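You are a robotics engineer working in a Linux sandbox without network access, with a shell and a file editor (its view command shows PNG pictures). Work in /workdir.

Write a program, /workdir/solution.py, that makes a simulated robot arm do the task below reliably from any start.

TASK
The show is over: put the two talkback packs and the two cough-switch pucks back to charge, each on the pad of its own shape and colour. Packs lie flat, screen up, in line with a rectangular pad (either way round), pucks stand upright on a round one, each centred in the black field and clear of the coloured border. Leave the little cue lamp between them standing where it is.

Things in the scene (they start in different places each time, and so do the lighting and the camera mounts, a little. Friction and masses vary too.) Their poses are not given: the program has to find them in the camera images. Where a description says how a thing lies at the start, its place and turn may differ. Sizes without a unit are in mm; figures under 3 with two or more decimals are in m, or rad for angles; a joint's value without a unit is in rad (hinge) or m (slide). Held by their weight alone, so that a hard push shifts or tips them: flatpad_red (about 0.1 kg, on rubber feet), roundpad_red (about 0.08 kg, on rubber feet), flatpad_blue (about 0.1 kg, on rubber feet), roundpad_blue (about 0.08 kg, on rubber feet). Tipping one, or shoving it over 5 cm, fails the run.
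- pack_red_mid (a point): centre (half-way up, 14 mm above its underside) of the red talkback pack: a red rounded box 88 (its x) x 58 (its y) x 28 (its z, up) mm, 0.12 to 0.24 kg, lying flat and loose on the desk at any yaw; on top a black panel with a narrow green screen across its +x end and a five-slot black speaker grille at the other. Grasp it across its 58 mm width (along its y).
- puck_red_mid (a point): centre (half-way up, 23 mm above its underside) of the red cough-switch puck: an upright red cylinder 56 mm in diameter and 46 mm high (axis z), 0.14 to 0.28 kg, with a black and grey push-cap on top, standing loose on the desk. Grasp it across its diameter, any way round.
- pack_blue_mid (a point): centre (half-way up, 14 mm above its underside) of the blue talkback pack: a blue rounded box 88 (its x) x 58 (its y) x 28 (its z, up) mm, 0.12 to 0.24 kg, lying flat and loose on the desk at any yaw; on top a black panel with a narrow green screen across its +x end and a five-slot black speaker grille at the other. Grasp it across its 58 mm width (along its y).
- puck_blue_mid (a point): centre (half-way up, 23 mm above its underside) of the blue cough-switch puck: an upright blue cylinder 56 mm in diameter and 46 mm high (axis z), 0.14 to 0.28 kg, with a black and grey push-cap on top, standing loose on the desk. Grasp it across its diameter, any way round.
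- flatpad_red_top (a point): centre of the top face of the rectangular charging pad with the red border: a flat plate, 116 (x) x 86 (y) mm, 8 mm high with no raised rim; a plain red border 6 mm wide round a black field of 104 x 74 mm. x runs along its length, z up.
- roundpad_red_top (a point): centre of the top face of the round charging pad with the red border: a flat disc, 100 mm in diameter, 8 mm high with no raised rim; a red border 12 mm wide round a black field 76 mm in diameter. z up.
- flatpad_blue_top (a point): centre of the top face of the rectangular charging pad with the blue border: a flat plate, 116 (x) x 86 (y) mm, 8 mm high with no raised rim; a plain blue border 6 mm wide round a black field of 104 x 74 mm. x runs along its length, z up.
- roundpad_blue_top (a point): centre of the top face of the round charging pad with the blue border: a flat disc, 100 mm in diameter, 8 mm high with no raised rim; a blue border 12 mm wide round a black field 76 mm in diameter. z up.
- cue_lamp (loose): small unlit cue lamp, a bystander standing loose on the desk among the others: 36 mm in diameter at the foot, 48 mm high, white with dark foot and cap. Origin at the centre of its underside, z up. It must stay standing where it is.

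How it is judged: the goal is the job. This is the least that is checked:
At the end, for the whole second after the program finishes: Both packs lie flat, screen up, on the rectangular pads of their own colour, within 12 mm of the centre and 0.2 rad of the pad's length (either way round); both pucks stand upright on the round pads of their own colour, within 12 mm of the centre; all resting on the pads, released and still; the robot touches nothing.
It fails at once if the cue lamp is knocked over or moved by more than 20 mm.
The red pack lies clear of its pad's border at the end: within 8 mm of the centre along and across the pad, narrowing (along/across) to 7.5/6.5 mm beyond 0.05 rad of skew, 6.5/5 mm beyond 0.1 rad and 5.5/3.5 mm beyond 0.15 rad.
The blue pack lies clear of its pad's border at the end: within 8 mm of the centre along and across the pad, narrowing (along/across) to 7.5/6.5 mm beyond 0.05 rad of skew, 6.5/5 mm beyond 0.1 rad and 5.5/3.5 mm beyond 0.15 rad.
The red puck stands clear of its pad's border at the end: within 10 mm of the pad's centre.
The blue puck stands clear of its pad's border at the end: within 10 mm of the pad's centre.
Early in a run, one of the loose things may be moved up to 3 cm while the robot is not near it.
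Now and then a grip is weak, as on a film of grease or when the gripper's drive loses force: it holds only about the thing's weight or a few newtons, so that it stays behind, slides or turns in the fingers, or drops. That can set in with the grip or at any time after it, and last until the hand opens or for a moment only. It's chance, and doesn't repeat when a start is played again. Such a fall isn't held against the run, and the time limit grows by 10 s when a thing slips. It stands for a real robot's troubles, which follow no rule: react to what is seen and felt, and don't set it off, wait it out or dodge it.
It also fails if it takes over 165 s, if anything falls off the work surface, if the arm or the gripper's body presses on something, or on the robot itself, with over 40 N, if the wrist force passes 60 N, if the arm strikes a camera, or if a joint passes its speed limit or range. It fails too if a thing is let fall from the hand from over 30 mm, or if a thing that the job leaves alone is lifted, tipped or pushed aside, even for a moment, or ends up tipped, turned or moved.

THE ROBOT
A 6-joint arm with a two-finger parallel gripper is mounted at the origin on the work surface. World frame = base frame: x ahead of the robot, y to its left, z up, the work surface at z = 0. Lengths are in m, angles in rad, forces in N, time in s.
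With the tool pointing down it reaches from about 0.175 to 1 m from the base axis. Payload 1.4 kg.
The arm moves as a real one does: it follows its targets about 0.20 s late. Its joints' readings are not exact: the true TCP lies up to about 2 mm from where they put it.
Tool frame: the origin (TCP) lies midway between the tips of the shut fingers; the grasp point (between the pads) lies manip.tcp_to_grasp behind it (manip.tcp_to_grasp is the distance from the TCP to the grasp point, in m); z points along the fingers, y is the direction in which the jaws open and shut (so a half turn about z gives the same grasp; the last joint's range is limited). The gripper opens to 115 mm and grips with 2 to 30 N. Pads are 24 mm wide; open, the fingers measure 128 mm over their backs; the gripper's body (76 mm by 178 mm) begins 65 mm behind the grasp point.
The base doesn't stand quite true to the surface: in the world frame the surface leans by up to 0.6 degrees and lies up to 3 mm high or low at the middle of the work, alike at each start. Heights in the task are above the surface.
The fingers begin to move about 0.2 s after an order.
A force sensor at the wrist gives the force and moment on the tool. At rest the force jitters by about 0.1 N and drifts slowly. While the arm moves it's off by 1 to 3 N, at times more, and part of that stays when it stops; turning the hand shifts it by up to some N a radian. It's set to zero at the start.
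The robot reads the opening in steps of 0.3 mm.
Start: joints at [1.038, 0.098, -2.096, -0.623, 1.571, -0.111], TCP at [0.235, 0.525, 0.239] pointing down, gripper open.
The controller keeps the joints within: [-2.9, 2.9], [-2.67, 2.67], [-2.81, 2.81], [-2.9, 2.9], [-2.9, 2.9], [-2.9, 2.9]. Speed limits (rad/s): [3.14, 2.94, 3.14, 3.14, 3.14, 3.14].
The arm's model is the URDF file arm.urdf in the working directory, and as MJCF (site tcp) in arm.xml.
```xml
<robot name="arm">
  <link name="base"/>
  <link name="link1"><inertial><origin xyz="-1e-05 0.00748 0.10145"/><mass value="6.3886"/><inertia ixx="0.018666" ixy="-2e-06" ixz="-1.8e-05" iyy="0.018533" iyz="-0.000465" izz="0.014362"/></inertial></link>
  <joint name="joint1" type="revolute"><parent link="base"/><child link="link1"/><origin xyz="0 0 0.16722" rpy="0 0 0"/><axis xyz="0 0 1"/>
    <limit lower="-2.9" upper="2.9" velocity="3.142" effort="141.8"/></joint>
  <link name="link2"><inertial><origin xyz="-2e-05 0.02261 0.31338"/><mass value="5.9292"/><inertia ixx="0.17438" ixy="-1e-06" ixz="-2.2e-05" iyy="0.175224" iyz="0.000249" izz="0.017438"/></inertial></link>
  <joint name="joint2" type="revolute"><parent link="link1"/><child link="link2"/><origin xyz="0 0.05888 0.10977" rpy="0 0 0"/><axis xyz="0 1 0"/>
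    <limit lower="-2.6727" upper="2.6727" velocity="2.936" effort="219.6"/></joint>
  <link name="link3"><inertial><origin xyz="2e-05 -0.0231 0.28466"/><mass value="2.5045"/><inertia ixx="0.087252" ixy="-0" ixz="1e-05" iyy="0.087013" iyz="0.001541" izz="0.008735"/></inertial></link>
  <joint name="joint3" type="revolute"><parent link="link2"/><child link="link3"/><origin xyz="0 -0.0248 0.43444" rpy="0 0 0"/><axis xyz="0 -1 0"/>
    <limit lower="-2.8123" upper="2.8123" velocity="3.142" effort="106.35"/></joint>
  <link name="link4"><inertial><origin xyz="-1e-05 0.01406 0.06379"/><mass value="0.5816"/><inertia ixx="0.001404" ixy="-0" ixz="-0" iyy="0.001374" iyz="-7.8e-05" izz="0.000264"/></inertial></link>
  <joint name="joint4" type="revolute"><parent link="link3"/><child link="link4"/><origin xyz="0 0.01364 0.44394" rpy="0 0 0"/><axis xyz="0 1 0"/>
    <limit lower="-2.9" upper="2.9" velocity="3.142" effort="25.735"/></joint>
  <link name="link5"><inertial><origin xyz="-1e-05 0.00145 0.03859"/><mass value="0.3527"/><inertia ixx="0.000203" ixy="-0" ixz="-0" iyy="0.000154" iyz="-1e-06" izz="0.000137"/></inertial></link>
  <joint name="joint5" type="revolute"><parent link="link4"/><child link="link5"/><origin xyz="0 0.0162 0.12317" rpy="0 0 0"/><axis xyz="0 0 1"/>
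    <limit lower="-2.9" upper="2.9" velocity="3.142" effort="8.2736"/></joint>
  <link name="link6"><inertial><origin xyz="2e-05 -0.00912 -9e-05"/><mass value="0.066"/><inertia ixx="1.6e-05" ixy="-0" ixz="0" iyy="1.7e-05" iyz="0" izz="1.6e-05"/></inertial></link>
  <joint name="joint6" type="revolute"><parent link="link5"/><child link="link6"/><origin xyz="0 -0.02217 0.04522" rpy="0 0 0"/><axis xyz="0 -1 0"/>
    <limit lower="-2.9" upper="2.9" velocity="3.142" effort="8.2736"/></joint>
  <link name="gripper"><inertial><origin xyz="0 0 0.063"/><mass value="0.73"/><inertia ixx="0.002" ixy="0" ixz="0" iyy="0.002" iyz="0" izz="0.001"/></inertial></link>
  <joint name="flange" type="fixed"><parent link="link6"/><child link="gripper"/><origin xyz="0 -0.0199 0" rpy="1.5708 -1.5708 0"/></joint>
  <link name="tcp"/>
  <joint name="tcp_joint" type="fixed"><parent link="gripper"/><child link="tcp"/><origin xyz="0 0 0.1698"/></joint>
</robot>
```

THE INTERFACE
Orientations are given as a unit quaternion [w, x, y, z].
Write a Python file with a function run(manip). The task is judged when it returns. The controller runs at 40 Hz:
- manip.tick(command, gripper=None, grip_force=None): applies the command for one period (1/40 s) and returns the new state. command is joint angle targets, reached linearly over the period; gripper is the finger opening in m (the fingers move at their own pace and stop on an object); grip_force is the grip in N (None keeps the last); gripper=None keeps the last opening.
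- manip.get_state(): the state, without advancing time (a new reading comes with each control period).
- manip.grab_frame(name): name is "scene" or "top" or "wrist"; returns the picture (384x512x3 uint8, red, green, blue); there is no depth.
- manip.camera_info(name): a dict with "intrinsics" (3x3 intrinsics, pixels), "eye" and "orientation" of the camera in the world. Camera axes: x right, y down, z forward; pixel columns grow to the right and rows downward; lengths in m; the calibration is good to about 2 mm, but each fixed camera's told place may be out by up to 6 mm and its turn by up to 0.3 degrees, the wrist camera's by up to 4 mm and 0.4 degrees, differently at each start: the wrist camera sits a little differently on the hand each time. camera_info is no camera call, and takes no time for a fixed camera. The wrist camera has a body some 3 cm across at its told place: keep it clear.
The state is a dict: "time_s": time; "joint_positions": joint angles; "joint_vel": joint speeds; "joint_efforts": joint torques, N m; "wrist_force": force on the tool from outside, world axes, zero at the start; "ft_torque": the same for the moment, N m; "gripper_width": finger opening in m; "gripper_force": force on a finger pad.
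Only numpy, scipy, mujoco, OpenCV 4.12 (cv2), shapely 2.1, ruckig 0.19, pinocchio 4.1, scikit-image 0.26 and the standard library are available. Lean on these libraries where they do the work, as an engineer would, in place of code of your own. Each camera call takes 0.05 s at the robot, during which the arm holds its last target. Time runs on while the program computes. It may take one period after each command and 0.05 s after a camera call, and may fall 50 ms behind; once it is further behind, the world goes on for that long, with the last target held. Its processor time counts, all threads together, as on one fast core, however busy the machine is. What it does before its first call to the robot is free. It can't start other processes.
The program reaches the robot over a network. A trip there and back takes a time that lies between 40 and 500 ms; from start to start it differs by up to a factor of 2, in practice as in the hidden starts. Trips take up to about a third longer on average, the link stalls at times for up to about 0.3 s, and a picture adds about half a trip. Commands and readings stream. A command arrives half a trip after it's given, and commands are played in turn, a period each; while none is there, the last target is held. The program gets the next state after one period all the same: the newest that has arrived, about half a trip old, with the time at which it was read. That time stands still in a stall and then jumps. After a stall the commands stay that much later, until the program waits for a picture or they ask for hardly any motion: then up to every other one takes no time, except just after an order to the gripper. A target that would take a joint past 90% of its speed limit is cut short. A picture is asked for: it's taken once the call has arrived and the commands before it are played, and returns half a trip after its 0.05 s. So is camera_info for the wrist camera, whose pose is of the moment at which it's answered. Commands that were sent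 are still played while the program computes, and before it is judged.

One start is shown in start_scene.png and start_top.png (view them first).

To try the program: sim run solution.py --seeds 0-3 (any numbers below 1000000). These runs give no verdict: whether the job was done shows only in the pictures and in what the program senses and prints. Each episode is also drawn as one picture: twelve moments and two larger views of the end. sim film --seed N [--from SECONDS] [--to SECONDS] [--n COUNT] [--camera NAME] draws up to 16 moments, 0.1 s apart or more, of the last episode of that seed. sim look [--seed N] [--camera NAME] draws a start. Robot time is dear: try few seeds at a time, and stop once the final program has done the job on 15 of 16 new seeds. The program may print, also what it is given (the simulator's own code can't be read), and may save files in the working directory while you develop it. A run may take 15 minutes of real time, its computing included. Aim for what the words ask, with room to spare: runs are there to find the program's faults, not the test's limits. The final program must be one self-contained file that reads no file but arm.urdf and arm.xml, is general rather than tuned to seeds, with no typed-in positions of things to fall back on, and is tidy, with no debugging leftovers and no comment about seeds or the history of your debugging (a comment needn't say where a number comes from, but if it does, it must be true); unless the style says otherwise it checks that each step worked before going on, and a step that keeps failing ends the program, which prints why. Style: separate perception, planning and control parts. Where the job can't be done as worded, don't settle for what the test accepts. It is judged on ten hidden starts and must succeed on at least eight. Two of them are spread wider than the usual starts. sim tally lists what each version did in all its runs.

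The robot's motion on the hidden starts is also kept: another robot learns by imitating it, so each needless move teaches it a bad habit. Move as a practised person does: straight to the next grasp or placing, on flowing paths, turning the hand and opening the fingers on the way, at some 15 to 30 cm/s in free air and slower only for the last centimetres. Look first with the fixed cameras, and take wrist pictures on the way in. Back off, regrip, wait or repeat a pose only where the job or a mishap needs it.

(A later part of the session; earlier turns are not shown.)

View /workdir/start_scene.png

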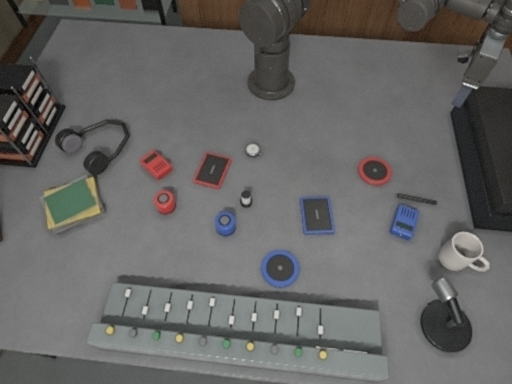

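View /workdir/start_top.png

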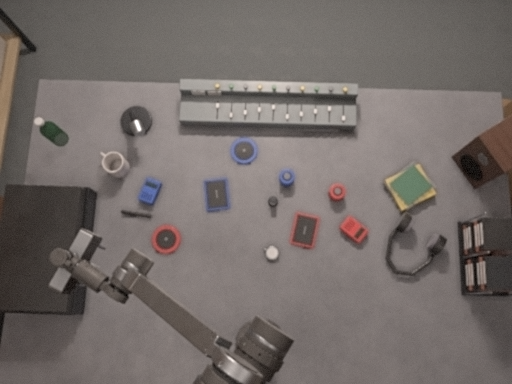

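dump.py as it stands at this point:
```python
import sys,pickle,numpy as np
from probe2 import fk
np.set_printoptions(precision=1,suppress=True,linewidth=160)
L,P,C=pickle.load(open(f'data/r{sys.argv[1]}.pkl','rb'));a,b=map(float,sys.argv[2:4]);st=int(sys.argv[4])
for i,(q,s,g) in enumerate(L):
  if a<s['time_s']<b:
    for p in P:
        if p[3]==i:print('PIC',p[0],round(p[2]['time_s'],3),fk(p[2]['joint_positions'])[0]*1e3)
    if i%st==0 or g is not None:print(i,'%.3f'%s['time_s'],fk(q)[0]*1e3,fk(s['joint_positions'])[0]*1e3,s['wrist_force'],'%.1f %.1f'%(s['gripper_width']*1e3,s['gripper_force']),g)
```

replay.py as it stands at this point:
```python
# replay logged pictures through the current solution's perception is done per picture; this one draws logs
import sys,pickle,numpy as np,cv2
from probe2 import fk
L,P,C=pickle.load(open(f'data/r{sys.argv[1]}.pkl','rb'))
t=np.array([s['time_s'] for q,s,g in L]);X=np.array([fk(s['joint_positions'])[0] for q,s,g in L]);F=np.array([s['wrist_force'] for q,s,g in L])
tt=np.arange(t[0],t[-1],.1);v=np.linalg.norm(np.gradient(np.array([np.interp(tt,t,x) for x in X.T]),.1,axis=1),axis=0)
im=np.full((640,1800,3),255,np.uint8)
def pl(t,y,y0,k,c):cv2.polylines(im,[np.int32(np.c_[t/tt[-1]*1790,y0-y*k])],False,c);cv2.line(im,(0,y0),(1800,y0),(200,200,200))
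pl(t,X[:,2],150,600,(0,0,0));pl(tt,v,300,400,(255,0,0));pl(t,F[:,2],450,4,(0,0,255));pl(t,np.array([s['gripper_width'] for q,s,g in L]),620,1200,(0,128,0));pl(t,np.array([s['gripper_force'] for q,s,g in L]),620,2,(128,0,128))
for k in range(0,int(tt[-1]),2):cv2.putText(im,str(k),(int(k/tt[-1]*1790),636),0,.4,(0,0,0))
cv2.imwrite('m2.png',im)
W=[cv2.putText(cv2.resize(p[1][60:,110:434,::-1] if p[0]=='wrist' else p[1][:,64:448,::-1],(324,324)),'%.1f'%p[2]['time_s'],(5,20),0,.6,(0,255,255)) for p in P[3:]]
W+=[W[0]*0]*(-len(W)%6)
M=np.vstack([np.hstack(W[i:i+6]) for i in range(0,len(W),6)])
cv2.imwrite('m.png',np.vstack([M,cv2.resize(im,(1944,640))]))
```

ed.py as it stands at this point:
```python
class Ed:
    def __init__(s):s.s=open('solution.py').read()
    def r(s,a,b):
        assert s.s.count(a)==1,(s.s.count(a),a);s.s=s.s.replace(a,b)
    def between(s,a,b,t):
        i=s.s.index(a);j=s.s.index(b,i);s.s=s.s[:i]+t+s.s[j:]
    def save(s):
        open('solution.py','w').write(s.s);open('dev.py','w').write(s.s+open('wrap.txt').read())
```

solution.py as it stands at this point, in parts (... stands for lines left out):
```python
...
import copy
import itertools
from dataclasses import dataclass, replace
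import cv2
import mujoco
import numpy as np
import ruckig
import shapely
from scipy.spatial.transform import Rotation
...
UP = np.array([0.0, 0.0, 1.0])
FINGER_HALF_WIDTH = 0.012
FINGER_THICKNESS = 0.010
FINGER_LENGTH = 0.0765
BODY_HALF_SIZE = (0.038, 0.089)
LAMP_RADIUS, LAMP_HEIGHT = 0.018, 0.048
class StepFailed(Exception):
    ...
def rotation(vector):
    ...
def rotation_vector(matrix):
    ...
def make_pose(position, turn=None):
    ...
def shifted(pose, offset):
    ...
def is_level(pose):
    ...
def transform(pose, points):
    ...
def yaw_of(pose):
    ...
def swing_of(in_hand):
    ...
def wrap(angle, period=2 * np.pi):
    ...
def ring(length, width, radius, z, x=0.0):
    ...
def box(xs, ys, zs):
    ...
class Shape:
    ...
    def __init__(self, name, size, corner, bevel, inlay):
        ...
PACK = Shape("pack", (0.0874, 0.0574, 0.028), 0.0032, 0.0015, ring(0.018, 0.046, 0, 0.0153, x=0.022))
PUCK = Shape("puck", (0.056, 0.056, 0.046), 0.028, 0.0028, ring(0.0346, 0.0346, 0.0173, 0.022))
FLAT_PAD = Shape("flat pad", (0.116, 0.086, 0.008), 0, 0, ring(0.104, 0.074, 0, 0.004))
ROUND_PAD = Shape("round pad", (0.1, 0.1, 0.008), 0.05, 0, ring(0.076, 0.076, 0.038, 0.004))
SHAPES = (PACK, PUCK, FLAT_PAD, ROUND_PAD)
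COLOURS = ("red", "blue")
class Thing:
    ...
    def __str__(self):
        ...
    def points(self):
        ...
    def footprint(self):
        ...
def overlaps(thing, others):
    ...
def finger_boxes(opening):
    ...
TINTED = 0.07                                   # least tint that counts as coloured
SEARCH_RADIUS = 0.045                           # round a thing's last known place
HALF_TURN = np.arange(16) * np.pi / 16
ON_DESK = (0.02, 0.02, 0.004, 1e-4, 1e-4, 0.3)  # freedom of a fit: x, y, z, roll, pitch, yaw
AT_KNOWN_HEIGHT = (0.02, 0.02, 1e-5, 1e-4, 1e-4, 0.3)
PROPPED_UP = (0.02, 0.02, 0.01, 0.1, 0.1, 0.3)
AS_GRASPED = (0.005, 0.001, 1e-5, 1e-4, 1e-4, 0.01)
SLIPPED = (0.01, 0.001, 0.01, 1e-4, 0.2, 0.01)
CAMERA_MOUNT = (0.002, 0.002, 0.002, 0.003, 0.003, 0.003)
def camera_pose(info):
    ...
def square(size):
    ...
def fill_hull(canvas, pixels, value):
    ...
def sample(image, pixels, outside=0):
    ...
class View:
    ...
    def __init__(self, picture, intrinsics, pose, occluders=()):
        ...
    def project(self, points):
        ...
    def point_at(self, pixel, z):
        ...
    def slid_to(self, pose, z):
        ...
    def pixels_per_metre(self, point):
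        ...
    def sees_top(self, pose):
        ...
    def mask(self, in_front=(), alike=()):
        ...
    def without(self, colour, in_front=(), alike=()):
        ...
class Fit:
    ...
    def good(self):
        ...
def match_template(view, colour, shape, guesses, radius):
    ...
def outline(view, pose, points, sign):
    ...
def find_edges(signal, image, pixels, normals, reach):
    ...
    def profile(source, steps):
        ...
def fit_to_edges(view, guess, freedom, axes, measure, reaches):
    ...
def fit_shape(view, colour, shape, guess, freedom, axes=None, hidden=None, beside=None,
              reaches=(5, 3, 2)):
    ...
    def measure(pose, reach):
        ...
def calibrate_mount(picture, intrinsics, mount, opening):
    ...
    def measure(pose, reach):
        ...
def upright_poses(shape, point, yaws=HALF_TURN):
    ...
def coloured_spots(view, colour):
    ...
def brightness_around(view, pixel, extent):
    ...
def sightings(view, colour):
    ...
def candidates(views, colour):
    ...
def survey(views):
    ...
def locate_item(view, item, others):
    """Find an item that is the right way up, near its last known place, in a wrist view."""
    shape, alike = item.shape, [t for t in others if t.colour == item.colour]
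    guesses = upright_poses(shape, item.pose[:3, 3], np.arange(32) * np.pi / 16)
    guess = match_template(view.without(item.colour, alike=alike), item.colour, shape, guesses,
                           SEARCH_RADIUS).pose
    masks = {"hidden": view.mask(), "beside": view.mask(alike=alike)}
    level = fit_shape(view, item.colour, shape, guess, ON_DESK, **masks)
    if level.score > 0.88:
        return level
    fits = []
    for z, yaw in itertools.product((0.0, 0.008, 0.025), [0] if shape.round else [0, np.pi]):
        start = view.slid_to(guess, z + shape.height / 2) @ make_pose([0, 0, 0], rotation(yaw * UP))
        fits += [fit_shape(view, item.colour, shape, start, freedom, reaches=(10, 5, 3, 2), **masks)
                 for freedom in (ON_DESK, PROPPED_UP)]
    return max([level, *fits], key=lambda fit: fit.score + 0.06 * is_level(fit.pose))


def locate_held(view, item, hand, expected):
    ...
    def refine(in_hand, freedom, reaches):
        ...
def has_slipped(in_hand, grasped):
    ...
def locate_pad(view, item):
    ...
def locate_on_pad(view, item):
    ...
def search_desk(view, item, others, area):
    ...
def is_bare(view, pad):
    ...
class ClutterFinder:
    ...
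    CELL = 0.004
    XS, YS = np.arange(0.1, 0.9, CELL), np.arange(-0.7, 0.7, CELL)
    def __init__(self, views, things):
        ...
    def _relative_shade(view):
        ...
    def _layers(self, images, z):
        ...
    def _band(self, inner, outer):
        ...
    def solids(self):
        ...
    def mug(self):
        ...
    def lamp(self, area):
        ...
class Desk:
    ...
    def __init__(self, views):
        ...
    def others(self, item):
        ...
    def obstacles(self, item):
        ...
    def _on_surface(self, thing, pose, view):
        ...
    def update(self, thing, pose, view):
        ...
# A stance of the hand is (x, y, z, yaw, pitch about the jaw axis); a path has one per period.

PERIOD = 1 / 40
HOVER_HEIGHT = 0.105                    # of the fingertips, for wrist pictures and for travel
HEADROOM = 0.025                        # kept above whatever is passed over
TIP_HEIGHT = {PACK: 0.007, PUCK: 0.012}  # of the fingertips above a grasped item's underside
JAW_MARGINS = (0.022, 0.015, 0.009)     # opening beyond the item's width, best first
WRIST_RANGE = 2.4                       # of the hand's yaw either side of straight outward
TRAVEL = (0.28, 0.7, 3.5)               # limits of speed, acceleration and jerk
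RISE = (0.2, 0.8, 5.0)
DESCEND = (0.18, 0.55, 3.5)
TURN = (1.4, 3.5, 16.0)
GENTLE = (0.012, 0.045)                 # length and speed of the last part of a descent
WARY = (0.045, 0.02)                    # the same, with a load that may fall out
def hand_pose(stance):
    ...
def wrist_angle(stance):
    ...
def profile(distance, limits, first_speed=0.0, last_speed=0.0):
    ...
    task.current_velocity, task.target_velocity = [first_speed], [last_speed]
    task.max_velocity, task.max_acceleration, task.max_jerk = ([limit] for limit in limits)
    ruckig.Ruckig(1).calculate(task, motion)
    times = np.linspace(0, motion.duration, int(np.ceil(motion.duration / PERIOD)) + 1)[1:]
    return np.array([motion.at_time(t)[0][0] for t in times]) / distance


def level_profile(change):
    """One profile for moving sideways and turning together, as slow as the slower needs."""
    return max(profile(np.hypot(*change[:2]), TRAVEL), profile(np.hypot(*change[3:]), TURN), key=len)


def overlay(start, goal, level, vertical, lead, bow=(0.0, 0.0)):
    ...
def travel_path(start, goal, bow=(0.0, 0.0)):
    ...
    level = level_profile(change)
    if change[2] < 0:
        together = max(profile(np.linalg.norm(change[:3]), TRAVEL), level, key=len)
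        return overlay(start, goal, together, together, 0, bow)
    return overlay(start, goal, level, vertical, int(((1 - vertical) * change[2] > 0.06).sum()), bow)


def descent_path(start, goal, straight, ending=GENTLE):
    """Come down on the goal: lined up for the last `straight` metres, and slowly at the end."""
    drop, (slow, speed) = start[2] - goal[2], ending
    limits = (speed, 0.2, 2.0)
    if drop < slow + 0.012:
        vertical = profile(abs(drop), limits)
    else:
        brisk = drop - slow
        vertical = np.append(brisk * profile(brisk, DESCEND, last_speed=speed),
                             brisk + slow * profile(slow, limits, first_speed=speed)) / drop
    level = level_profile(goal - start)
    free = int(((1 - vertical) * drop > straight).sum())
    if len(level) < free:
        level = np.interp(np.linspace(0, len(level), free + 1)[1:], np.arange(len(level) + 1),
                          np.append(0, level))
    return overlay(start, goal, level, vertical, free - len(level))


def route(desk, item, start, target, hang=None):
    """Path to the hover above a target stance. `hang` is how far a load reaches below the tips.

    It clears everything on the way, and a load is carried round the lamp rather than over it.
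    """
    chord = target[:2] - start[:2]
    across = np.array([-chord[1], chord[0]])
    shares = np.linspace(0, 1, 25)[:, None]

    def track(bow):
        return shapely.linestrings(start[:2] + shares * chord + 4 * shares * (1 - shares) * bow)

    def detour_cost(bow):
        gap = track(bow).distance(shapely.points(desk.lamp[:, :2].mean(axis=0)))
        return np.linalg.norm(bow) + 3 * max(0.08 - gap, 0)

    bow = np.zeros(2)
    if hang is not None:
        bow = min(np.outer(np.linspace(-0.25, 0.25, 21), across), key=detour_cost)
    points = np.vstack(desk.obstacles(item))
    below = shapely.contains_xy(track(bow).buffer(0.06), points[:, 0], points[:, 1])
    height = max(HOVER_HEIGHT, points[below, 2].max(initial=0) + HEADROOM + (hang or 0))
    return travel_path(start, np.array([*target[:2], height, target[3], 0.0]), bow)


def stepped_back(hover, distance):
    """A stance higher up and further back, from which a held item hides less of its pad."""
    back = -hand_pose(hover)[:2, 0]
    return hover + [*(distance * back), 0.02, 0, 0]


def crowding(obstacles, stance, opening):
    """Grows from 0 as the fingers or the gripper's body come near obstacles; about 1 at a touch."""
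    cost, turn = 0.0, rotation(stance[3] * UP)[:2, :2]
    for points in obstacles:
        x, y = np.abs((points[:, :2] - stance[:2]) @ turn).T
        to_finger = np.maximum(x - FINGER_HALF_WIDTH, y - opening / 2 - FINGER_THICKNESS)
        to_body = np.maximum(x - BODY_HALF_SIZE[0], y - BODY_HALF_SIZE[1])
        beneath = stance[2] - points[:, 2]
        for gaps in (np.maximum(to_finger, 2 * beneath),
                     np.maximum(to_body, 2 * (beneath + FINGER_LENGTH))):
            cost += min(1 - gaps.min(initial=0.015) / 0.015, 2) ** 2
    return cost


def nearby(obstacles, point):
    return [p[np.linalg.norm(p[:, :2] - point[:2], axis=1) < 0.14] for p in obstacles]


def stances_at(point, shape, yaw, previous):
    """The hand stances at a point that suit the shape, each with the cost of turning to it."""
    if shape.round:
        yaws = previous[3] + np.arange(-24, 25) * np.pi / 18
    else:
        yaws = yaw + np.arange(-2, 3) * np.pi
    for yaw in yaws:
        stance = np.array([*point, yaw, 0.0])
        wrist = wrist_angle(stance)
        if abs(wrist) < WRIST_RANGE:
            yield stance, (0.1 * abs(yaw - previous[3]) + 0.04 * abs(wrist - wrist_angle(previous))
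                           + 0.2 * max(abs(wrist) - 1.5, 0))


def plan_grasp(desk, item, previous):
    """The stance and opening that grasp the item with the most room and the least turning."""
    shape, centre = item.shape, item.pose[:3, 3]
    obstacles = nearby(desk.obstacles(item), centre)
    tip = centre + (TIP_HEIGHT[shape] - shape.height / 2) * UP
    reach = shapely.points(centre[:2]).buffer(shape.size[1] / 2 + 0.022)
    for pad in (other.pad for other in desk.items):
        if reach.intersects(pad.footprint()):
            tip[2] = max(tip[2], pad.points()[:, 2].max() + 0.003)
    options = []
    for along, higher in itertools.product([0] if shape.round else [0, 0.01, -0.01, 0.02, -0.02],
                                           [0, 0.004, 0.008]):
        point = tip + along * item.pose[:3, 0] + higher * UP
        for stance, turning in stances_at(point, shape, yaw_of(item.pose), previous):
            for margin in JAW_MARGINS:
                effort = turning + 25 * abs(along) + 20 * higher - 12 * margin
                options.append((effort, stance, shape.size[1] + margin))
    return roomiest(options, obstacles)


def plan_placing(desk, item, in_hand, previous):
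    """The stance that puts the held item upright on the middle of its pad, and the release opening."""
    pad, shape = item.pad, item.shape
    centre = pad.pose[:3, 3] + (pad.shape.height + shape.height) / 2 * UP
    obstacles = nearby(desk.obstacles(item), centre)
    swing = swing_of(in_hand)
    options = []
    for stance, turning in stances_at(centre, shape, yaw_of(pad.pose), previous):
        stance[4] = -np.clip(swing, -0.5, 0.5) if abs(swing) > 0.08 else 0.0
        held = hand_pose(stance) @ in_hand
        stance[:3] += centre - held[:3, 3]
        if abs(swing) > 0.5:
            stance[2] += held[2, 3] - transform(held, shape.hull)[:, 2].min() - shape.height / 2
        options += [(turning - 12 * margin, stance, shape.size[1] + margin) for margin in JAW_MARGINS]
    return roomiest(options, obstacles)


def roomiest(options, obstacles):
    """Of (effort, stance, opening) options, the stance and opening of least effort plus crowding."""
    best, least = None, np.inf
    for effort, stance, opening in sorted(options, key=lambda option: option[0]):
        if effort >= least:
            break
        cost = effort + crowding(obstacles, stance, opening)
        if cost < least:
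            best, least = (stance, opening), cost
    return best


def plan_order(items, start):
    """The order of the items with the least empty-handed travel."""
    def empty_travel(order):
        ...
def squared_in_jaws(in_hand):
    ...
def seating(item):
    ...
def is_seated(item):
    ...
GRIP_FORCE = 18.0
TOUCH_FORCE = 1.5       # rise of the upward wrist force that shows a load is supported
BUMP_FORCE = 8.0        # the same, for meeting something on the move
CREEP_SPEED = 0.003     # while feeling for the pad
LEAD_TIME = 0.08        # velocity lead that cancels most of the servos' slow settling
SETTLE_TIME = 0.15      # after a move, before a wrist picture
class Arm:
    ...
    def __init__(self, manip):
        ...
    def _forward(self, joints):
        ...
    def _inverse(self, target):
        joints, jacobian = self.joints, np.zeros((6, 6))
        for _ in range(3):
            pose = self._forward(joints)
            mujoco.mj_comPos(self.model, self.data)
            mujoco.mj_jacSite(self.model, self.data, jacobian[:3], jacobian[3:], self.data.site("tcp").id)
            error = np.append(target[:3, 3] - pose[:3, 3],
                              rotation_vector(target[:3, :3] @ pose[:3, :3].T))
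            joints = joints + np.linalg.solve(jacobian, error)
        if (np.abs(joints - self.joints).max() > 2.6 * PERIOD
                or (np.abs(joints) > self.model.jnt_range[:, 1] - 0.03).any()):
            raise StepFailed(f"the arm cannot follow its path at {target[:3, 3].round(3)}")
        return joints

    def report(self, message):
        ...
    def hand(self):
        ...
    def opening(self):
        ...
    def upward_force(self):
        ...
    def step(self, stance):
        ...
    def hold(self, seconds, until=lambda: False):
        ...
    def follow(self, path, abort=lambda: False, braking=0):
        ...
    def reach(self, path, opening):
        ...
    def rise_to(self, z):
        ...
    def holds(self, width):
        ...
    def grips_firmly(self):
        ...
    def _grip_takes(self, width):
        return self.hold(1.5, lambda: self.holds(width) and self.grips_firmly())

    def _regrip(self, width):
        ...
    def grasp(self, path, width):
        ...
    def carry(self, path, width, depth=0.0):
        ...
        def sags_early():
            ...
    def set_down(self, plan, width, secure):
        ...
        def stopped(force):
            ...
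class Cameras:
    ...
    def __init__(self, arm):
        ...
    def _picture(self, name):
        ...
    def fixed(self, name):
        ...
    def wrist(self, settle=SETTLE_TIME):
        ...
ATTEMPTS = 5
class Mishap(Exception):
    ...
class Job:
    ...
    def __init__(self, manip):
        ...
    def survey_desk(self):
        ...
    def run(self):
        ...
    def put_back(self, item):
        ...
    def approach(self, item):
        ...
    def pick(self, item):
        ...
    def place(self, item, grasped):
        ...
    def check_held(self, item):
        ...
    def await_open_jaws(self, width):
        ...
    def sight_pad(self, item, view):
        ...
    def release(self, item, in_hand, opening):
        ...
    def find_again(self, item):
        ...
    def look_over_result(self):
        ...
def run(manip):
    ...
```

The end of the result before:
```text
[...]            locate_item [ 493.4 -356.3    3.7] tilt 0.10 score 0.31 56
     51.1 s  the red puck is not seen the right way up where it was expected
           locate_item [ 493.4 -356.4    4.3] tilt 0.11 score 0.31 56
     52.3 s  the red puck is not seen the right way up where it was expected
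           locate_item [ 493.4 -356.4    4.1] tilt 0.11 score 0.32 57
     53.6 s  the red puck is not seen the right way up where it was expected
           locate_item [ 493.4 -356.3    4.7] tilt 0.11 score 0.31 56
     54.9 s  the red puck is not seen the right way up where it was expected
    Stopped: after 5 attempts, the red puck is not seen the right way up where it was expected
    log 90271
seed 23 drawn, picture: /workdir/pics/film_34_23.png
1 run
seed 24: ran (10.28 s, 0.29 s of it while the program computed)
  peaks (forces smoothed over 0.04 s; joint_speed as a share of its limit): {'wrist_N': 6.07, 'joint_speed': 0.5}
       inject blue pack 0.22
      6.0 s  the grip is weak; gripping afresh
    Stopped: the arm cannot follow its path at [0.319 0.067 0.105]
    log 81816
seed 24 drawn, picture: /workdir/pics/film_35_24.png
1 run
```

```bash
cd /workdir; python dump.py 81816 5.3 9 4; python replay.py 90271; python -c "
import pickle,numpy as np
L,P,C=pickle.load(open('data/r81816.pkl','rb'))
for l in L[-8:]:print(l[0].round(3))"
```

View /workdir/m.png

```text
130 5.317 [336.2 333.5   2. ] [336.2 333.3   3.1] [ 0.4 -1.3 -0.1] 79.4 0.0 0.0
132 5.350 [336.2 333.5   2. ] [336.1 333.3   2.6] [ 0.7 -1.3 -0.3] 79.4 0.0 None
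136 5.467 [336.2 333.5   2. ] [336.2 333.4   2.3] [ 0.2 -1.2 -0.1] 71.9 0.0 None
140 5.567 [336.2 333.5   2. ] [336.4 333.5   2.4] [ 0.7 -0.5 -2.2] 57.9 18.1 None
144 5.675 [336.2 333.5   2.5] [336.4 333.5   2.4] [ 0.1 -1.4 -0.9] 57.9 2.0 None
148 5.767 [336.2 333.5   2.3] [336.4 333.5   2.4] [-0.4 -1.9  1.3] 57.9 2.0 None
152 5.858 [336.2 333.5   1.9] [336.4 333.5   2.4] [-0.6 -1.9  2.3] 57.9 2.0 None
156 5.975 [336.2 333.5   2. ] [336.4 333.5   2.4] [-1.  -2.3  3.3] 57.9 2.0 0.0664
160 6.058 [336.2 333.5   2. ] [336.4 333.5   2.4] [-1.  -2.3  3.3] 57.9 2.0 None
164 6.175 [336.2 333.5   2. ] [336.4 333.5   2.4] [-1.1 -2.3  3.3] 57.9 2.0 None
168 6.217 [336.2 333.5   2. ] [336.4 333.5   2.4] [-1.1 -2.3  3.3] 57.9 2.0 None
172 6.367 [336.2 333.5   2. ] [336.5 333.6   2.4] [-1.5 -2.8  5.6] 57.9 18.0 None
176 6.442 [336.2 333.5   2. ] [336.5 333.6   2.4] [ 0.2 -1.4 -0.1] 58.5 0.0 None
178 6.500 [336.2 333.5   2. ] [336.4 333.5   2.2] [ 0.1 -1.3 -0.1] 63.4 0.0 0.0
180 6.567 [336.2 333.5   2. ] [336.4 333.5   2.1] [ 0.3 -1.4 -0.1] 65.8 0.0 None
184 6.675 [336.2 333.5   2. ] [336.3 333.5   2. ] [ 0.2 -1.3 -0. ] 66.3 0.0 None
188 6.717 [336.2 333.5   2. ] [336.3 333.5   2. ] [ 0.3 -1.3  0. ] 66.3 0.0 None
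192 6.858 [336.2 333.5   2. ] [336.2 333.5   2. ] [ 0.3 -1.4 -0.1] 66.3 0.0 None
196 6.958 [336.2 333.5   2. ] [336.2 333.5   2. ] [ 0.2 -1.4 -0.1] 66.3 0.0 None
200 7.075 [336.2 333.5   2. ] [336.2 333.6   2. ] [ 0.9 -1.  -0.1] 57.9 18.0 None
204 7.175 [336.2 333.5   4.4] [336.2 333.5   2. ] [ 0.6 -1.3  1.1] 57.9 18.0 None
208 7.242 [336.1 333.5  15.5] [336.2 333.6   2. ] [ 0.6 -1.2  1.1] 57.9 18.0 None
212 7.350 [335.9 333.3  35.1] [336.2 333.5   2. ] [ 0.6 -1.3  1.1] 57.9 18.0 None
216 7.475 [335.7 333.2  56.8] [336.2 333.6   2. ] [ 0.6 -1.2  1.3] 57.9 18.0 None
220 7.575 [335.5 331.5  76.9] [335.6 333.1   2.1] [ 0.2 -1.7 -2.2] 57.9 18.0 None
224 7.658 [334.4 323.6  95.2] [334.6 332.3   5.6] [ 0.  -1.3 -2.6] 57.9 18.0 None
228 7.775 [332.4 307.8 105.4] [334.3 332.1  20.3] [-0.2 -0.9 -3.1] 57.9 18.0 None
232 7.875 [329.6 284.8 106.8] [334.9 332.6  39.7] [ 0.4 -1.5 -1.9] 57.9 18.0 None
236 7.975 [326.3 256.5 105. ] [335.4 332.6  60.8] [ 0.  -0.4 -1.5] 57.9 18.0 None
240 8.067 [323.6 227.3 104.7] [335.3 329.3  79.2] [ 0.7 -0.6 -1.1] 57.9 18.0 None
244 8.158 [321.5 199.2 104.7] [334.8 320.8  94.4] [ 0.1 -0.3 -0.9] 57.9 18.0 None
248 8.250 [320.  171.1 104.7] [333.5 306.2 103.5] [ 0.3 -1.2 -1.1] 57.9 18.0 None
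252 8.325 [318.8 143.1 104.8] [331.4 289.6 106. ] [ 0.7 -1.2 -2.2] 57.9 18.0 None
256 8.433 [318.1 115.  104.8] [327.1 260.6 105.1] [-0.2 -0.8 -2.1] 57.9 18.0 None
260 8.567 [317.9  87.  104.9] [323.3 223.1 104.4] [-0.8 -0.3 -2.7] 57.9 18.0 None
264 8.667 [318.1  58.9 104.9] [321.5 195.1 104.6] [ 0.1  0.6 -2.4] 57.9 18.0 None
[ 0.115 -0.114 -2.767 -1.082  1.571 -1.302]
[ 0.093 -0.121 -2.772 -1.08   1.571 -1.301]
[ 0.072 -0.127 -2.776 -1.078  1.571 -1.3  ]
[ 0.05  -0.132 -2.78  -1.077  1.571 -1.299]
[ 0.028 -0.138 -2.784 -1.075  1.571 -1.298]
[ 0.006 -0.142 -2.787 -1.074  1.571 -1.298]
[-0.016 -0.146 -2.79  -1.073  1.571 -1.297]
[-0.038 -0.15  -2.792 -1.072  1.571 -1.297]
```

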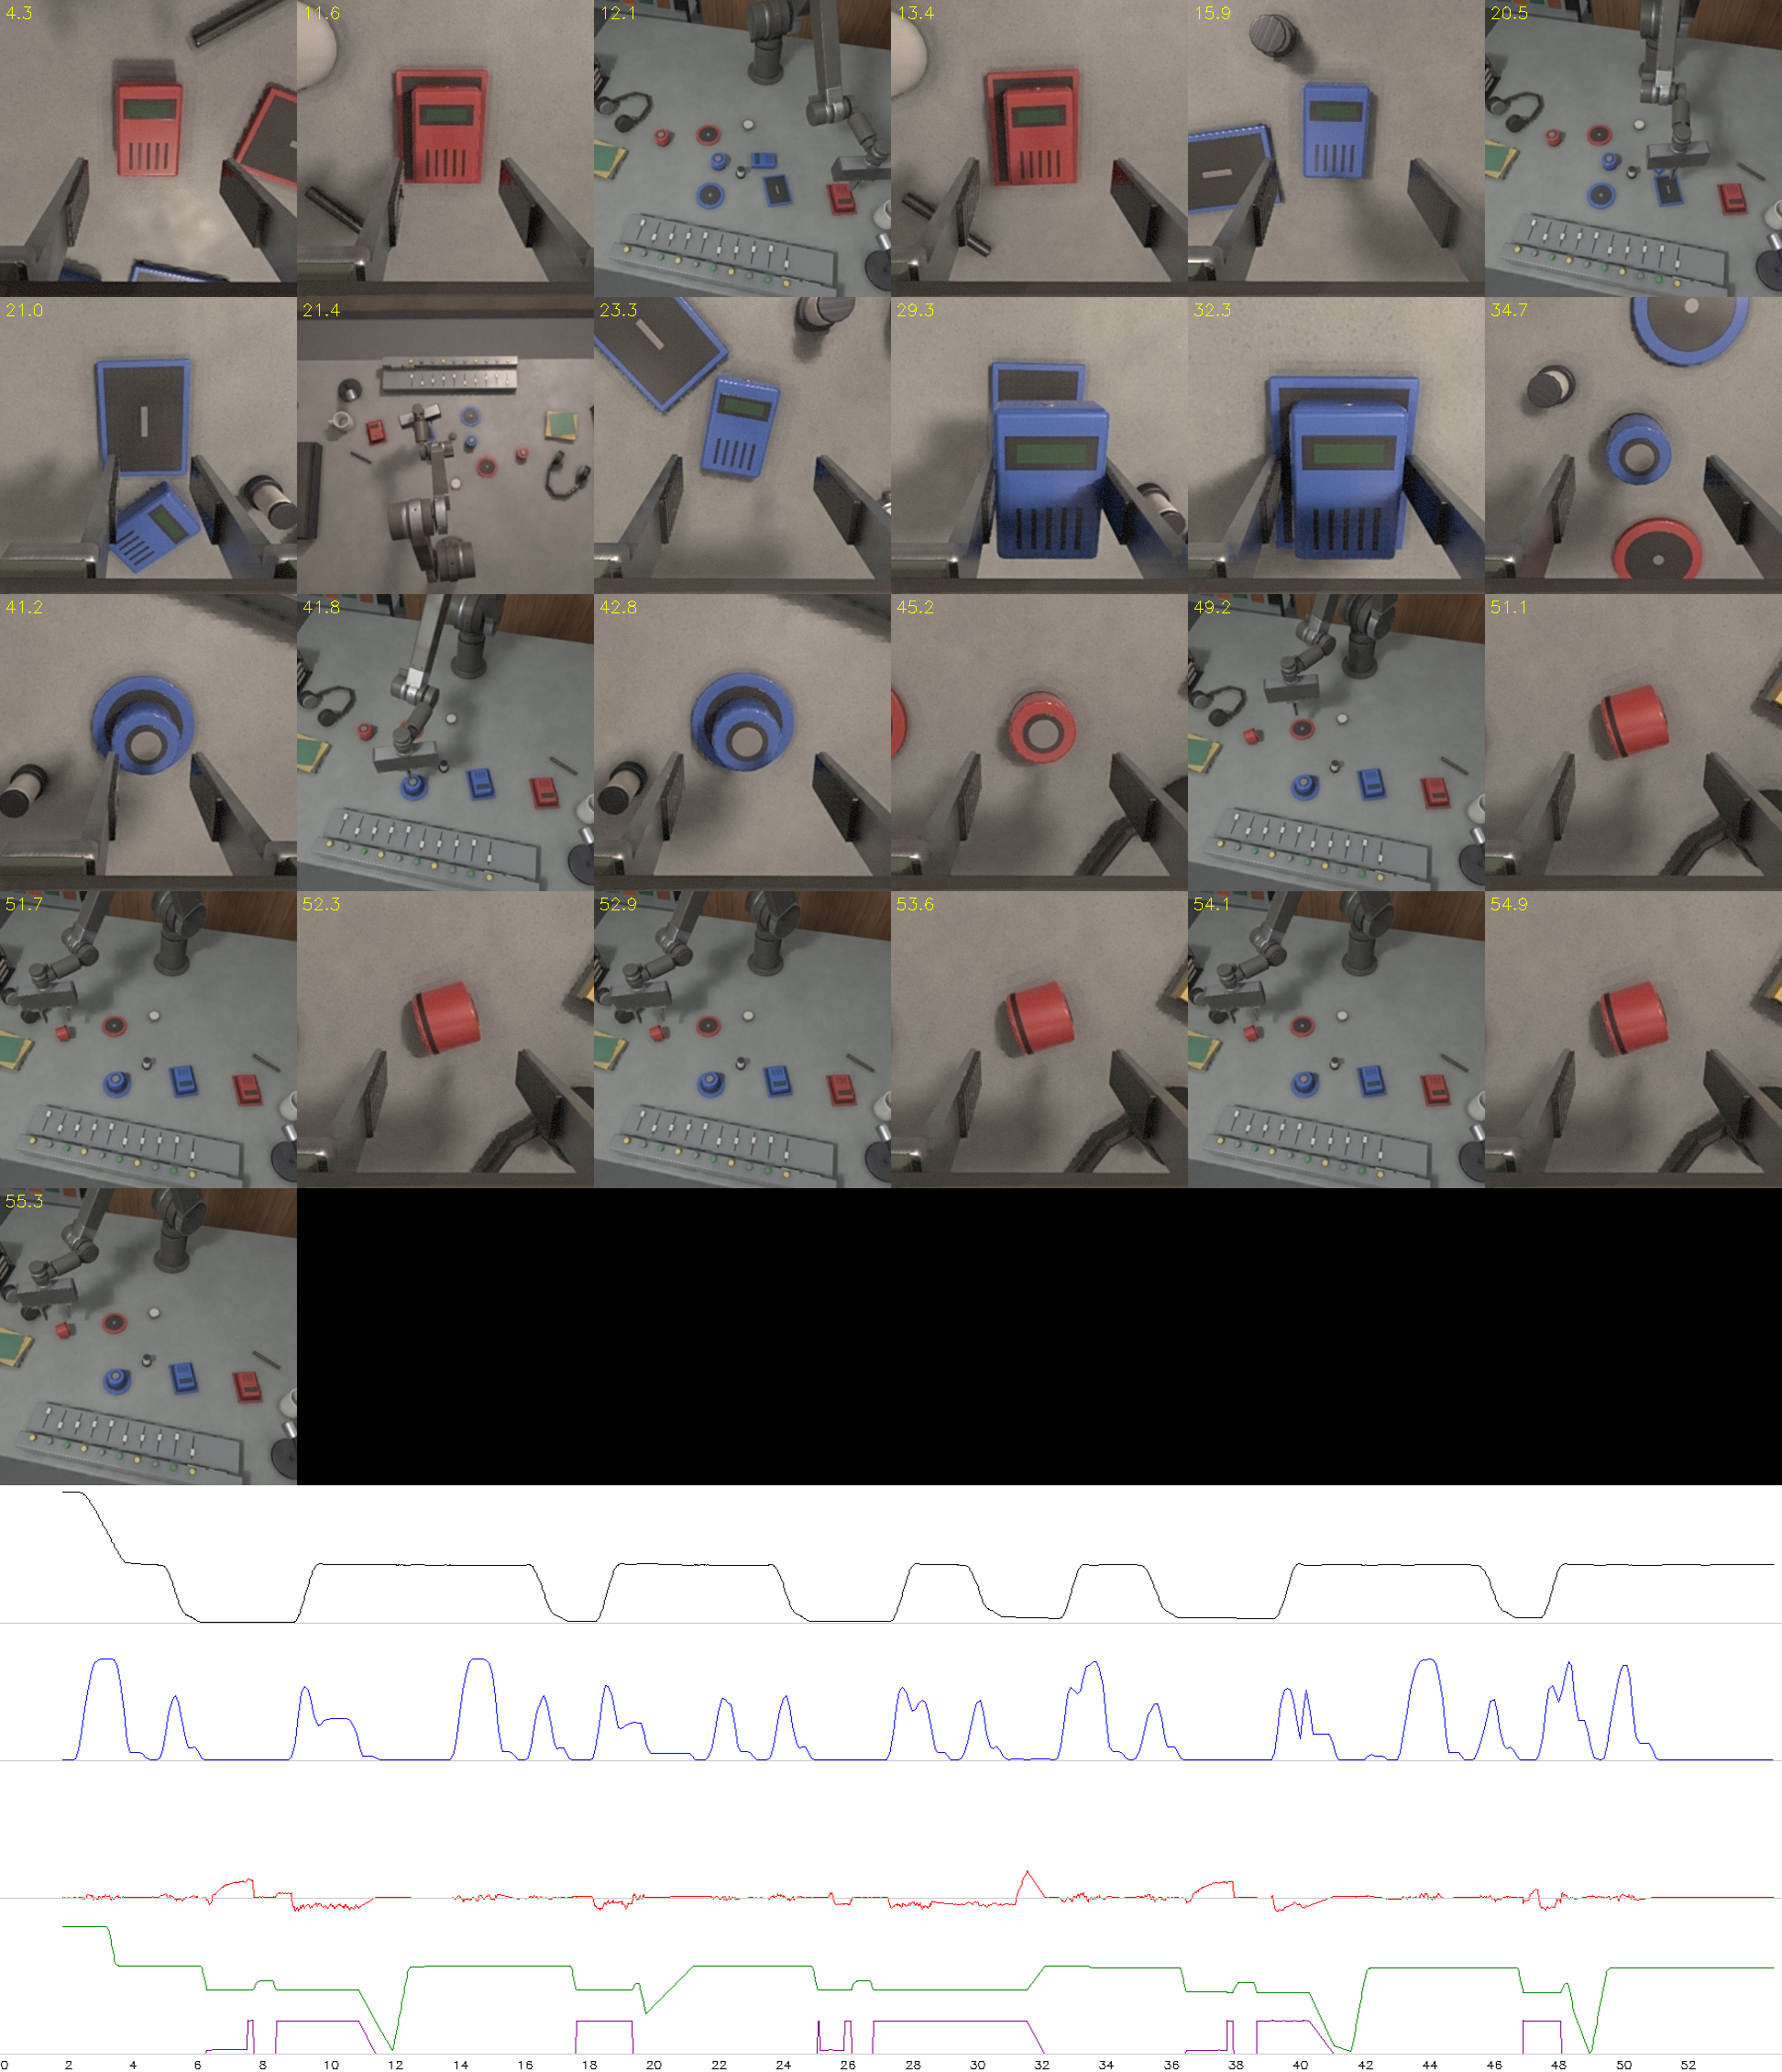

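```bash
cd /workdir; python - <<'E'
from ed import Ed
e=Ed()
e.between("def route(","def stepped_back",'''def route(desk, item, start, target, hang=None):
    """Path to the hover above a target stance. `hang` is how far a load reaches below the tips.

    It clears everything on the way, and bows only to keep off the robot's base or to carry a
    load round the lamp rather than over it.
    """
    end = out_from_base(target[:2])
    chord = end - start[:2]
    shares = np.linspace(0, 1, 25)[:, None]

    def track(bow):
        return shapely.linestrings(start[:2] + shares * chord + 4 * shares * (1 - shares) * bow)

    def detour_cost(bow):
        to_base, to_lamp = track(bow).distance(shapely.points([(0, 0), desk.lamp[:, :2].mean(axis=0)]))
        over_lamp = 0 if hang is None else max(0.08 - to_lamp, 0)
        return np.linalg.norm(bow) + 3 * over_lamp + 100 * max(LEAST_RADIUS + 0.01 - to_base, 0)

    bow = min(np.outer(np.linspace(-0.3, 0.3, 25), [-chord[1], chord[0]]), key=detour_cost)
    points = np.vstack(desk.obstacles(item))
    below = shapely.contains_xy(track(bow).buffer(0.06), points[:, 0], points[:, 1])
    height = max(HOVER_HEIGHT, points[below, 2].max(initial=0) + HEADROOM + (hang or 0))
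    return travel_path(start, np.array([*end, height, target[3], 0.0]), bow)


def out_from_base(place):
    return place * max(1.0, LEAST_RADIUS / np.linalg.norm(place))


''')
e.between("    back = -hand_pose(hover)","def crowding",'''    place = out_from_base(hover[:2] - distance * hand_pose(hover)[:2, 0])
    return np.array([*place, hover[2] + 0.02, *hover[3:]])


''')
e.r("WRIST_RANGE = 2.4 ","LEAST_RADIUS = 0.335                    # from the base axis, for the elbow's range at hover height\nPITCH_RANGE = 0.5                       # of the hand's lean about the jaw axis\nWRIST_RANGE = 2.4 ")
e.r("self.model.jnt_range[:, 1] - 0.03","self.model.jnt_range[:, 1] - 0.015")
e.r("""    return max([level, *fits], key=lambda fit: fit.score + 0.06 * is_level(fit.pose))
""",'''    best = max([level, *fits], key=lambda fit: fit.score + 0.06 * is_level(fit.pose))
    if best.good or not shape.round:
        return best
    return locate_lying_puck(view, item, masks)


def locate_lying_puck(view, puck, masks):
    """Find a puck that has fallen on its side. The black band round it marks its lower end."""
    radius, laid = puck.shape.size[0] / 2, rotation([0, np.pi / 2, 0])
    guesses = [make_pose([*puck.pose[:2, 3], radius], rotation(yaw * UP) @ laid) for yaw in HALF_TURN]
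    match = match_template(view, puck.colour, puck.shape, guesses, SEARCH_RADIUS)
    fits = [fit_shape(view, puck.colour, puck.shape,
                      make_pose(match.pose[:3, 3], rotation(yaw * UP) @ match.pose[:3, :3]),
                      ON_DESK, reaches=(8, 4, 2), **masks) for yaw in np.arange(4) * np.pi / 2]
    band = box([-radius], np.linspace(-0.006, 0.006, 5), np.linspace(-0.018, -0.012, 5))

    def band_tint(fit):
        return sample(view.tint[puck.colour], view.project(transform(fit.pose, band))[None]).mean()

    return max(fits, key=lambda fit: fit.score - 2 * band_tint(fit))
''')
e.r('''def stances_at(point, shape, yaw, previous):
    """The hand stances at a point that suit the shape, each with the cost of turning to it."""
    if shape.round:''','''def stances_at(point, yaw, previous):
    """Stances at a point in line with a yaw (any if None), each with the cost of turning to it."""
    if yaw is None:''')
e.between("def plan_grasp","def roomiest",'''def plan_grasp(desk, item, previous):
    """The stance and opening that grasp the item with the most room and the least turning.

    The hand leans over a puck that lies on its side, so that leaning back will stand it up.
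    """
    shape, centre = item.shape, item.pose[:3, 3]
    lying = item.pose[2, 2] < 0.5
    yaw = None if shape.round and not lying else yaw_of(item.pose)
    depth = shape.height / 2 - TIP_HEIGHT[shape]
    reach = shapely.points(centre[:2]).buffer(shape.size[1] / 2 + 0.022)
    for pad in (other.pad for other in desk.items):
        if reach.intersects(pad.footprint()):
            depth = min(depth, centre[2] - pad.points()[:, 2].max() - 0.003)
    options = []
    for along, higher in itertools.product([0] if shape.round else [0, 0.01, -0.01, 0.02, -0.02],
                                           [0, 0.004, 0.008]):
        for stance, turning in stances_at(centre + along * item.pose[:3, 0], yaw, previous):
            if lying:
                stance[4] = np.copysign(PITCH_RANGE, np.cos(stance[3] - yaw))
            stance[:3] += (depth - higher) * hand_pose(stance)[:3, 2]
            effort = turning + 25 * abs(along) + 20 * higher
            options += [(effort - 12 * margin, stance, shape.size[1] + margin) for margin in JAW_MARGINS]
    return roomiest(options, nearby(desk.obstacles(item), centre))


def plan_placing(desk, item, in_hand, previous):
    """The stance that puts the held item on the middle of its pad, and the opening to let go.

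    The hand leans to level a tilted item; what tilt remains settles about its lowest edge.
    """
    pad, shape = item.pad, item.shape
    centre = pad.pose[:3, 3] + (pad.shape.height + shape.height) / 2 * UP
    swing = swing_of(in_hand)
    options = []
    for stance, turning in stances_at(centre, None if shape.round else yaw_of(pad.pose), previous):
        if abs(swing) > 0.08:
            stance[4] = -np.clip(swing, -PITCH_RANGE, PITCH_RANGE)
        held = hand_pose(stance) @ in_hand
        lowest = shape.hull[transform(held, shape.hull)[:, 2].argmin()]
        settled = make_pose(centre, rotation(yaw_of(held) * UP))
        stance[:3] += transform(settled, lowest) - transform(held, lowest)
        options += [(turning - 12 * margin, stance, shape.size[1] + margin) for margin in JAW_MARGINS]
    return roomiest(options, nearby(desk.obstacles(item), centre))


''')
e.r("        return self.hold(1.5, lambda: self.holds(width) and self.grips_firmly())","""        closed = self.hold(1.5, lambda: self.holds(width) and self.state["gripper_force"] > 1.0)
        return closed and self.hold(0.4, self.grips_firmly)""")
e.save()
E
cat > fuzz.py <<'E'
from solution import *
import solution as S,pickle,harvest
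L,P,C=pickle.load(open('data/r90271.pkl','rb'))
F=harvest.Fake(90271);J=Job(F);it=[i for i in J.desk.items if str(i)=='red puck'][0];it.pose[:2,3]=.495,-.355;F.j=len(P)-2
f=locate_item(J.cameras.wrist(0),it,J.desk.others(it));print(f.score,f.edges,f.pose[:3,3],'axis in hand',J.arm.hand()[:3,:3].T@f.pose[:3,2])
class M:
    def __init__(s):s.q=P[0][2]['joint_positions'];s.Q=[s.q]
    def get_state(s):return dict(joint_positions=s.q,gripper_force=0)
    def tick(s,q,*a):s.q=q;s.Q.append(q);return s.get_state()
rng=np.random.default_rng(0);out=[];bad=0
for n in range(160):
    pts=[np.array([rng.uniform(.4,.62),rng.uniform(-.15,.15)])]
    while len(pts)<9:
        r,a=rng.uniform(.325,.85),rng.uniform(-1.15,1.15);p=r*np.array([np.cos(a),np.sin(a)])
        if min(np.linalg.norm(p-q) for q in pts)>.11:pts.append(p)
    D=Desk.__new__(Desk);D.things=[Thing('red',s,make_pose([*p,s.height/2],rotation(rng.uniform(-3.2,3.2)*UP))) for s,p in zip(SHAPES*2,pts[1:])]
    for i in(0,1,4,5):D.things[i].pad=D.things[i+2]
    D.items=[t for t in D.things if t.pad];D.lamp=ring(.036,.036,.018,.048)+[*pts[0],0];D.clutter=np.empty((0,3))
    if n>=120:D.things[1].pose=shifted(D.things[1].pose@make_pose([0,0,0],rotation([0,np.pi/2,0])),.005*UP)
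    m=M();A=Arm(m);V=[]
    def go(p):V.append(np.linalg.norm(np.diff(p[:,:3],axis=0),axis=1).max(initial=0)*40);A.follow(p)
    try:
        for it in plan_order(D.items,A.stance):
            st,_=plan_grasp(D,it,A.stance);go(route(D,it,A.stance,st));st,_=plan_grasp(D,it,A.stance);go(descent_path(A.stance,st,it.shape.height+.005))
            ih=squared_in_jaws(np.linalg.inv(hand_pose(st))@it.pose);assert abs(swing_of(ih))<1.1
            st,_=plan_placing(D,it,ih,A.stance);go(route(D,it,A.stance,st,.01));st,_=plan_placing(D,it,ih,A.stance);go(descent_path(A.stance,st,.04,WARY if n%2 else GENTLE));it.pose=hand_pose(st)@ih;assert it.pose[2,2]>.8
    except StepFailed as x:print(n,x,A.stance.round(2),A.joints.round(2));continue
    Q=np.array(m.Q);out.append([*np.abs(Q).max(0),np.abs(np.diff(Q,axis=0)).max()*40,max(V)])
print(np.max(out,0).round(2))
E
time python fuzz.py
```

```text
0.95 114 [ 0.49717302 -0.35256496  0.02528362] axis in hand [3.08203377e-01 9.51320491e-01 5.13140259e-05]
120 the arm cannot follow its path at [ 0.276 -0.226  0.105] [ 0.27 -0.23  0.1  -1.71 -0.42] [-0.68  0.22 -2.8  -1.67  1.21  0.99]
132 the arm cannot follow its path at [0.317 0.204 0.099] [ 0.32  0.21  0.1   0.07 -0.48] [ 0.53  0.54 -2.8  -2.2   1.37  0.41]
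149 the arm cannot follow its path at [ 0.238 -0.235  0.105] [ 0.24 -0.23  0.1  -1.24 -0.05] [-0.96 -0.09 -2.79 -1.18  1.56  0.28]
150 the arm cannot follow its path at [0.31  0.203 0.105] [ 0.31  0.2   0.1   0.42 -0.24] [ 0.4   0.15 -2.8  -1.61  1.57 -0.01]
[1.37 1.03 2.8  2.35 2.08 2.55 2.57 0.4 ]

real	1m7.051s
user	1m7.462s
sys	0m0.132s
```

```bash
cd /workdir; python - <<'E'
from ed import Ed
e=Ed()
e.between("def level_profile","def descent_path",'''def level_profile(length, change):
    """One profile for covering a length and turning together, as slow as the slower needs."""
    return max(profile(length, TRAVEL), profile(np.hypot(*change[3:]), TURN), key=len)


def overlay(start, goal, level, vertical, lead, track=None):
    """Add a level and a vertical move into one path; the vertical starts `lead` periods sooner."""
    level = np.append(np.zeros(max(lead, 0)), level)
    vertical = np.append(np.zeros(max(-lead, 0)), vertical)
    count = max(len(level), len(vertical))
    level, vertical = (np.append(p, np.ones(count - len(p))) for p in (level, vertical))
    path = start + np.column_stack([level, level, vertical, level, level]) * (goal - start)
    if track is not None:
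        path[:, :2] = shapely.get_coordinates(track.interpolate(level * track.length))
    return path


def travel_path(start, goal, track=None):
    """Rise, and set off for the goal, straight or along a track, once the rise is well under way."""
    change = goal - start
    length = np.hypot(*change[:2]) if track is None else track.length
    if change[2] < 0:
        together = level_profile(np.hypot(length, change[2]), change)
        return overlay(start, goal, together, together, 0, track)
    vertical = profile(change[2], RISE)
    lead = int(((1 - vertical) * change[2] > 0.06).sum())
    return overlay(start, goal, level_profile(length, change), vertical, lead, track)


''')
e.r("level = level_profile(goal - start)","level = level_profile(np.linalg.norm(goal[:2] - start[:2]), goal - start)")
e.between("    def track(bow):","def out_from_base",'''    def detour_cost(track):
        to_base, to_lamp = track.distance(shapely.points([(0, 0), desk.lamp[:, :2].mean(axis=0)]))
        over_lamp = 0 if hang is None else max(0.08 - to_lamp, 0)
        return track.length + 2 * over_lamp + 100 * max(LEAST_RADIUS + 0.005 - to_base, 0)

    bows = np.outer(np.linspace(-0.3, 0.3, 41), [-chord[1], chord[0]])
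    track = min((shapely.linestrings(start[:2] + shares * chord + 4 * shares * (1 - shares) * bow)
                 for bow in bows), key=detour_cost)
    points = np.vstack(desk.obstacles(item))
    below = shapely.contains_xy(track.buffer(0.06), points[:, 0], points[:, 1])
    height = max(HOVER_HEIGHT, points[below, 2].max(initial=0) + HEADROOM + (hang or 0))
    return travel_path(start, np.array([*end, height, target[3], 0.0]), track)


''')
e.r("WRIST_RANGE = 2.4","WRIST_RANGE = 2.2")
e.save()
E
sed -i 's/range(160)/range(100)/' fuzz.py; python fuzz.py; cat > inject2.txt <<'E'

# development only: lay each puck on its side (two leaning re-placements) before it is fetched
_pb=Job.put_back
def _p(self,item):
    if item.shape.round:
        a=self.arm;self.approach(item);st,op=plan_grasp(self.desk,item,a.stance)
        st[4]=.5;st[:3]=item.pose[:3,3]+.008*hand_pose(st)[:3,2];a.grasp(descent_path(a.stance,st,.05),.056);a.rise_to(.07)
        st=st.copy();st[4]=-.6;st[:3]=item.pose[:3,3]+.008*hand_pose(st)[:3,2]+.013*UP;a.follow(descent_path(a.stance,st,.01));a.jaw_order=op;a.hold(1.2)
        item.pose=make_pose(item.pose[:3,3]);self.report('   laid down');self.find_again(item)
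    _pb(self,item)
Job.put_back=_p
E
cat dev.py inject2.txt > tip_test.py; sim run tip_test.py --seeds 24-25 | grep -v printed
```

```text
0.95 114 [ 0.49717302 -0.35256496  0.02528362] axis in hand [3.08203377e-01 9.51320491e-01 5.13140259e-05]
[1.31 0.96 2.8  1.68 1.57 2.3  2.2  0.28]
seed 24: ran (67.22 s, 0.47 s of it while the program computed)
  peaks (forces smoothed over 0.04 s; joint_speed as a share of its limit): {'wrist_N': 16.51, 'joint_speed': 0.65}
     12.7 s  blue pack seated, 3.2 mm off centre, skew 0.005 rad
     21.4 s     laid down
           locate_item [ 627.9 -277.7   24.8] tilt 1.57 score 0.97 117
           locate_held [523.9  -5.7 115. ] tilt 1.07 score 0.82 54
           locate_on_pad [528.6  -3.9  26.8] tilt 0.00 score 0.31 59
     32.4 s  the blue puck is not seen to sit in the middle of its pad
     35.2 s  blue puck seated, 0.7 mm off centre, skew 0.000 rad
           locate_held [416.7  91.2 111.8] tilt 0.00 score 0.84 169
           locate_pad [4.153e+02 9.090e+01 4.000e-01] tilt 0.00 score 0.87 128
           locate_on_pad [417.3  90.4  18.3] tilt 0.00 score 0.86 178
     44.2 s  red pack seated, 2.1 mm off centre, skew 0.005 rad
     52.8 s     laid down
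           search_desk [679.3 173.5  23. ] tilt 0.00 score 0.54 0
           locate_item [649.4 167.3  24.3] tilt 1.57 score 0.98 118
           locate_held [ 610.6 -101.1  116.3] tilt 1.07 score 0.97 62
           locate_on_pad [ 620.6 -119.1   27.1] tilt 0.00 score 0.82 159
     64.5 s  red puck seated, 2.4 mm off centre, skew 0.000 rad
     65.7 s  all four items are on their pads
    log 81816
seed 25: ran (70.91 s, 0.53 s of it while the program computed)
  peaks (forces smoothed over 0.04 s; joint_speed as a share of its limit): {'wrist_N': 17.53, 'joint_speed': 0.65}
     10.0 s     laid down
           locate_item [380.4 243.5  25.1] tilt 1.57 score 0.97 117
           locate_held [690.2  38.2 115.8] tilt 1.07 score 0.69 43
     18.2 s  the blue puck has shifted in the fingers
           locate_on_pad [683.1  67.3  26.1] tilt 0.00 score 0.32 62
     22.4 s  the blue puck is not seen to sit in the middle of its pad
           search_desk [683.1  67.3  26.1] tilt 0.00 score 0.00 0
     25.6 s  blue puck seated, 3.1 mm off centre, skew 0.000 rad
     33.7 s     laid down
           locate_item [ 680.8 -142.5   25.1] tilt 1.57 score 0.95 114
           locate_held [ 387.7 -255.7  115.7] tilt 1.07 score 0.95 59
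           locate_on_pad [ 393.1 -249.    28.5] tilt 0.00 score 0.41 79
     44.7 s  the red puck is not seen to sit in the middle of its pad
     47.6 s  red puck seated, 1.5 mm off centre, skew 0.000 rad
     56.7 s  blue pack seated, 2.0 mm off centre, skew 0.010 rad
     68.1 s  red pack seated, 1.7 mm off centre, skew 0.003 rad
     69.4 s  all four items are on their pads
    log 38050
seed 24 drawn, picture: /workdir/pics/film_37_24.png
seed 25 drawn, picture: /workdir/pics/film_37_25.png
2 run
```

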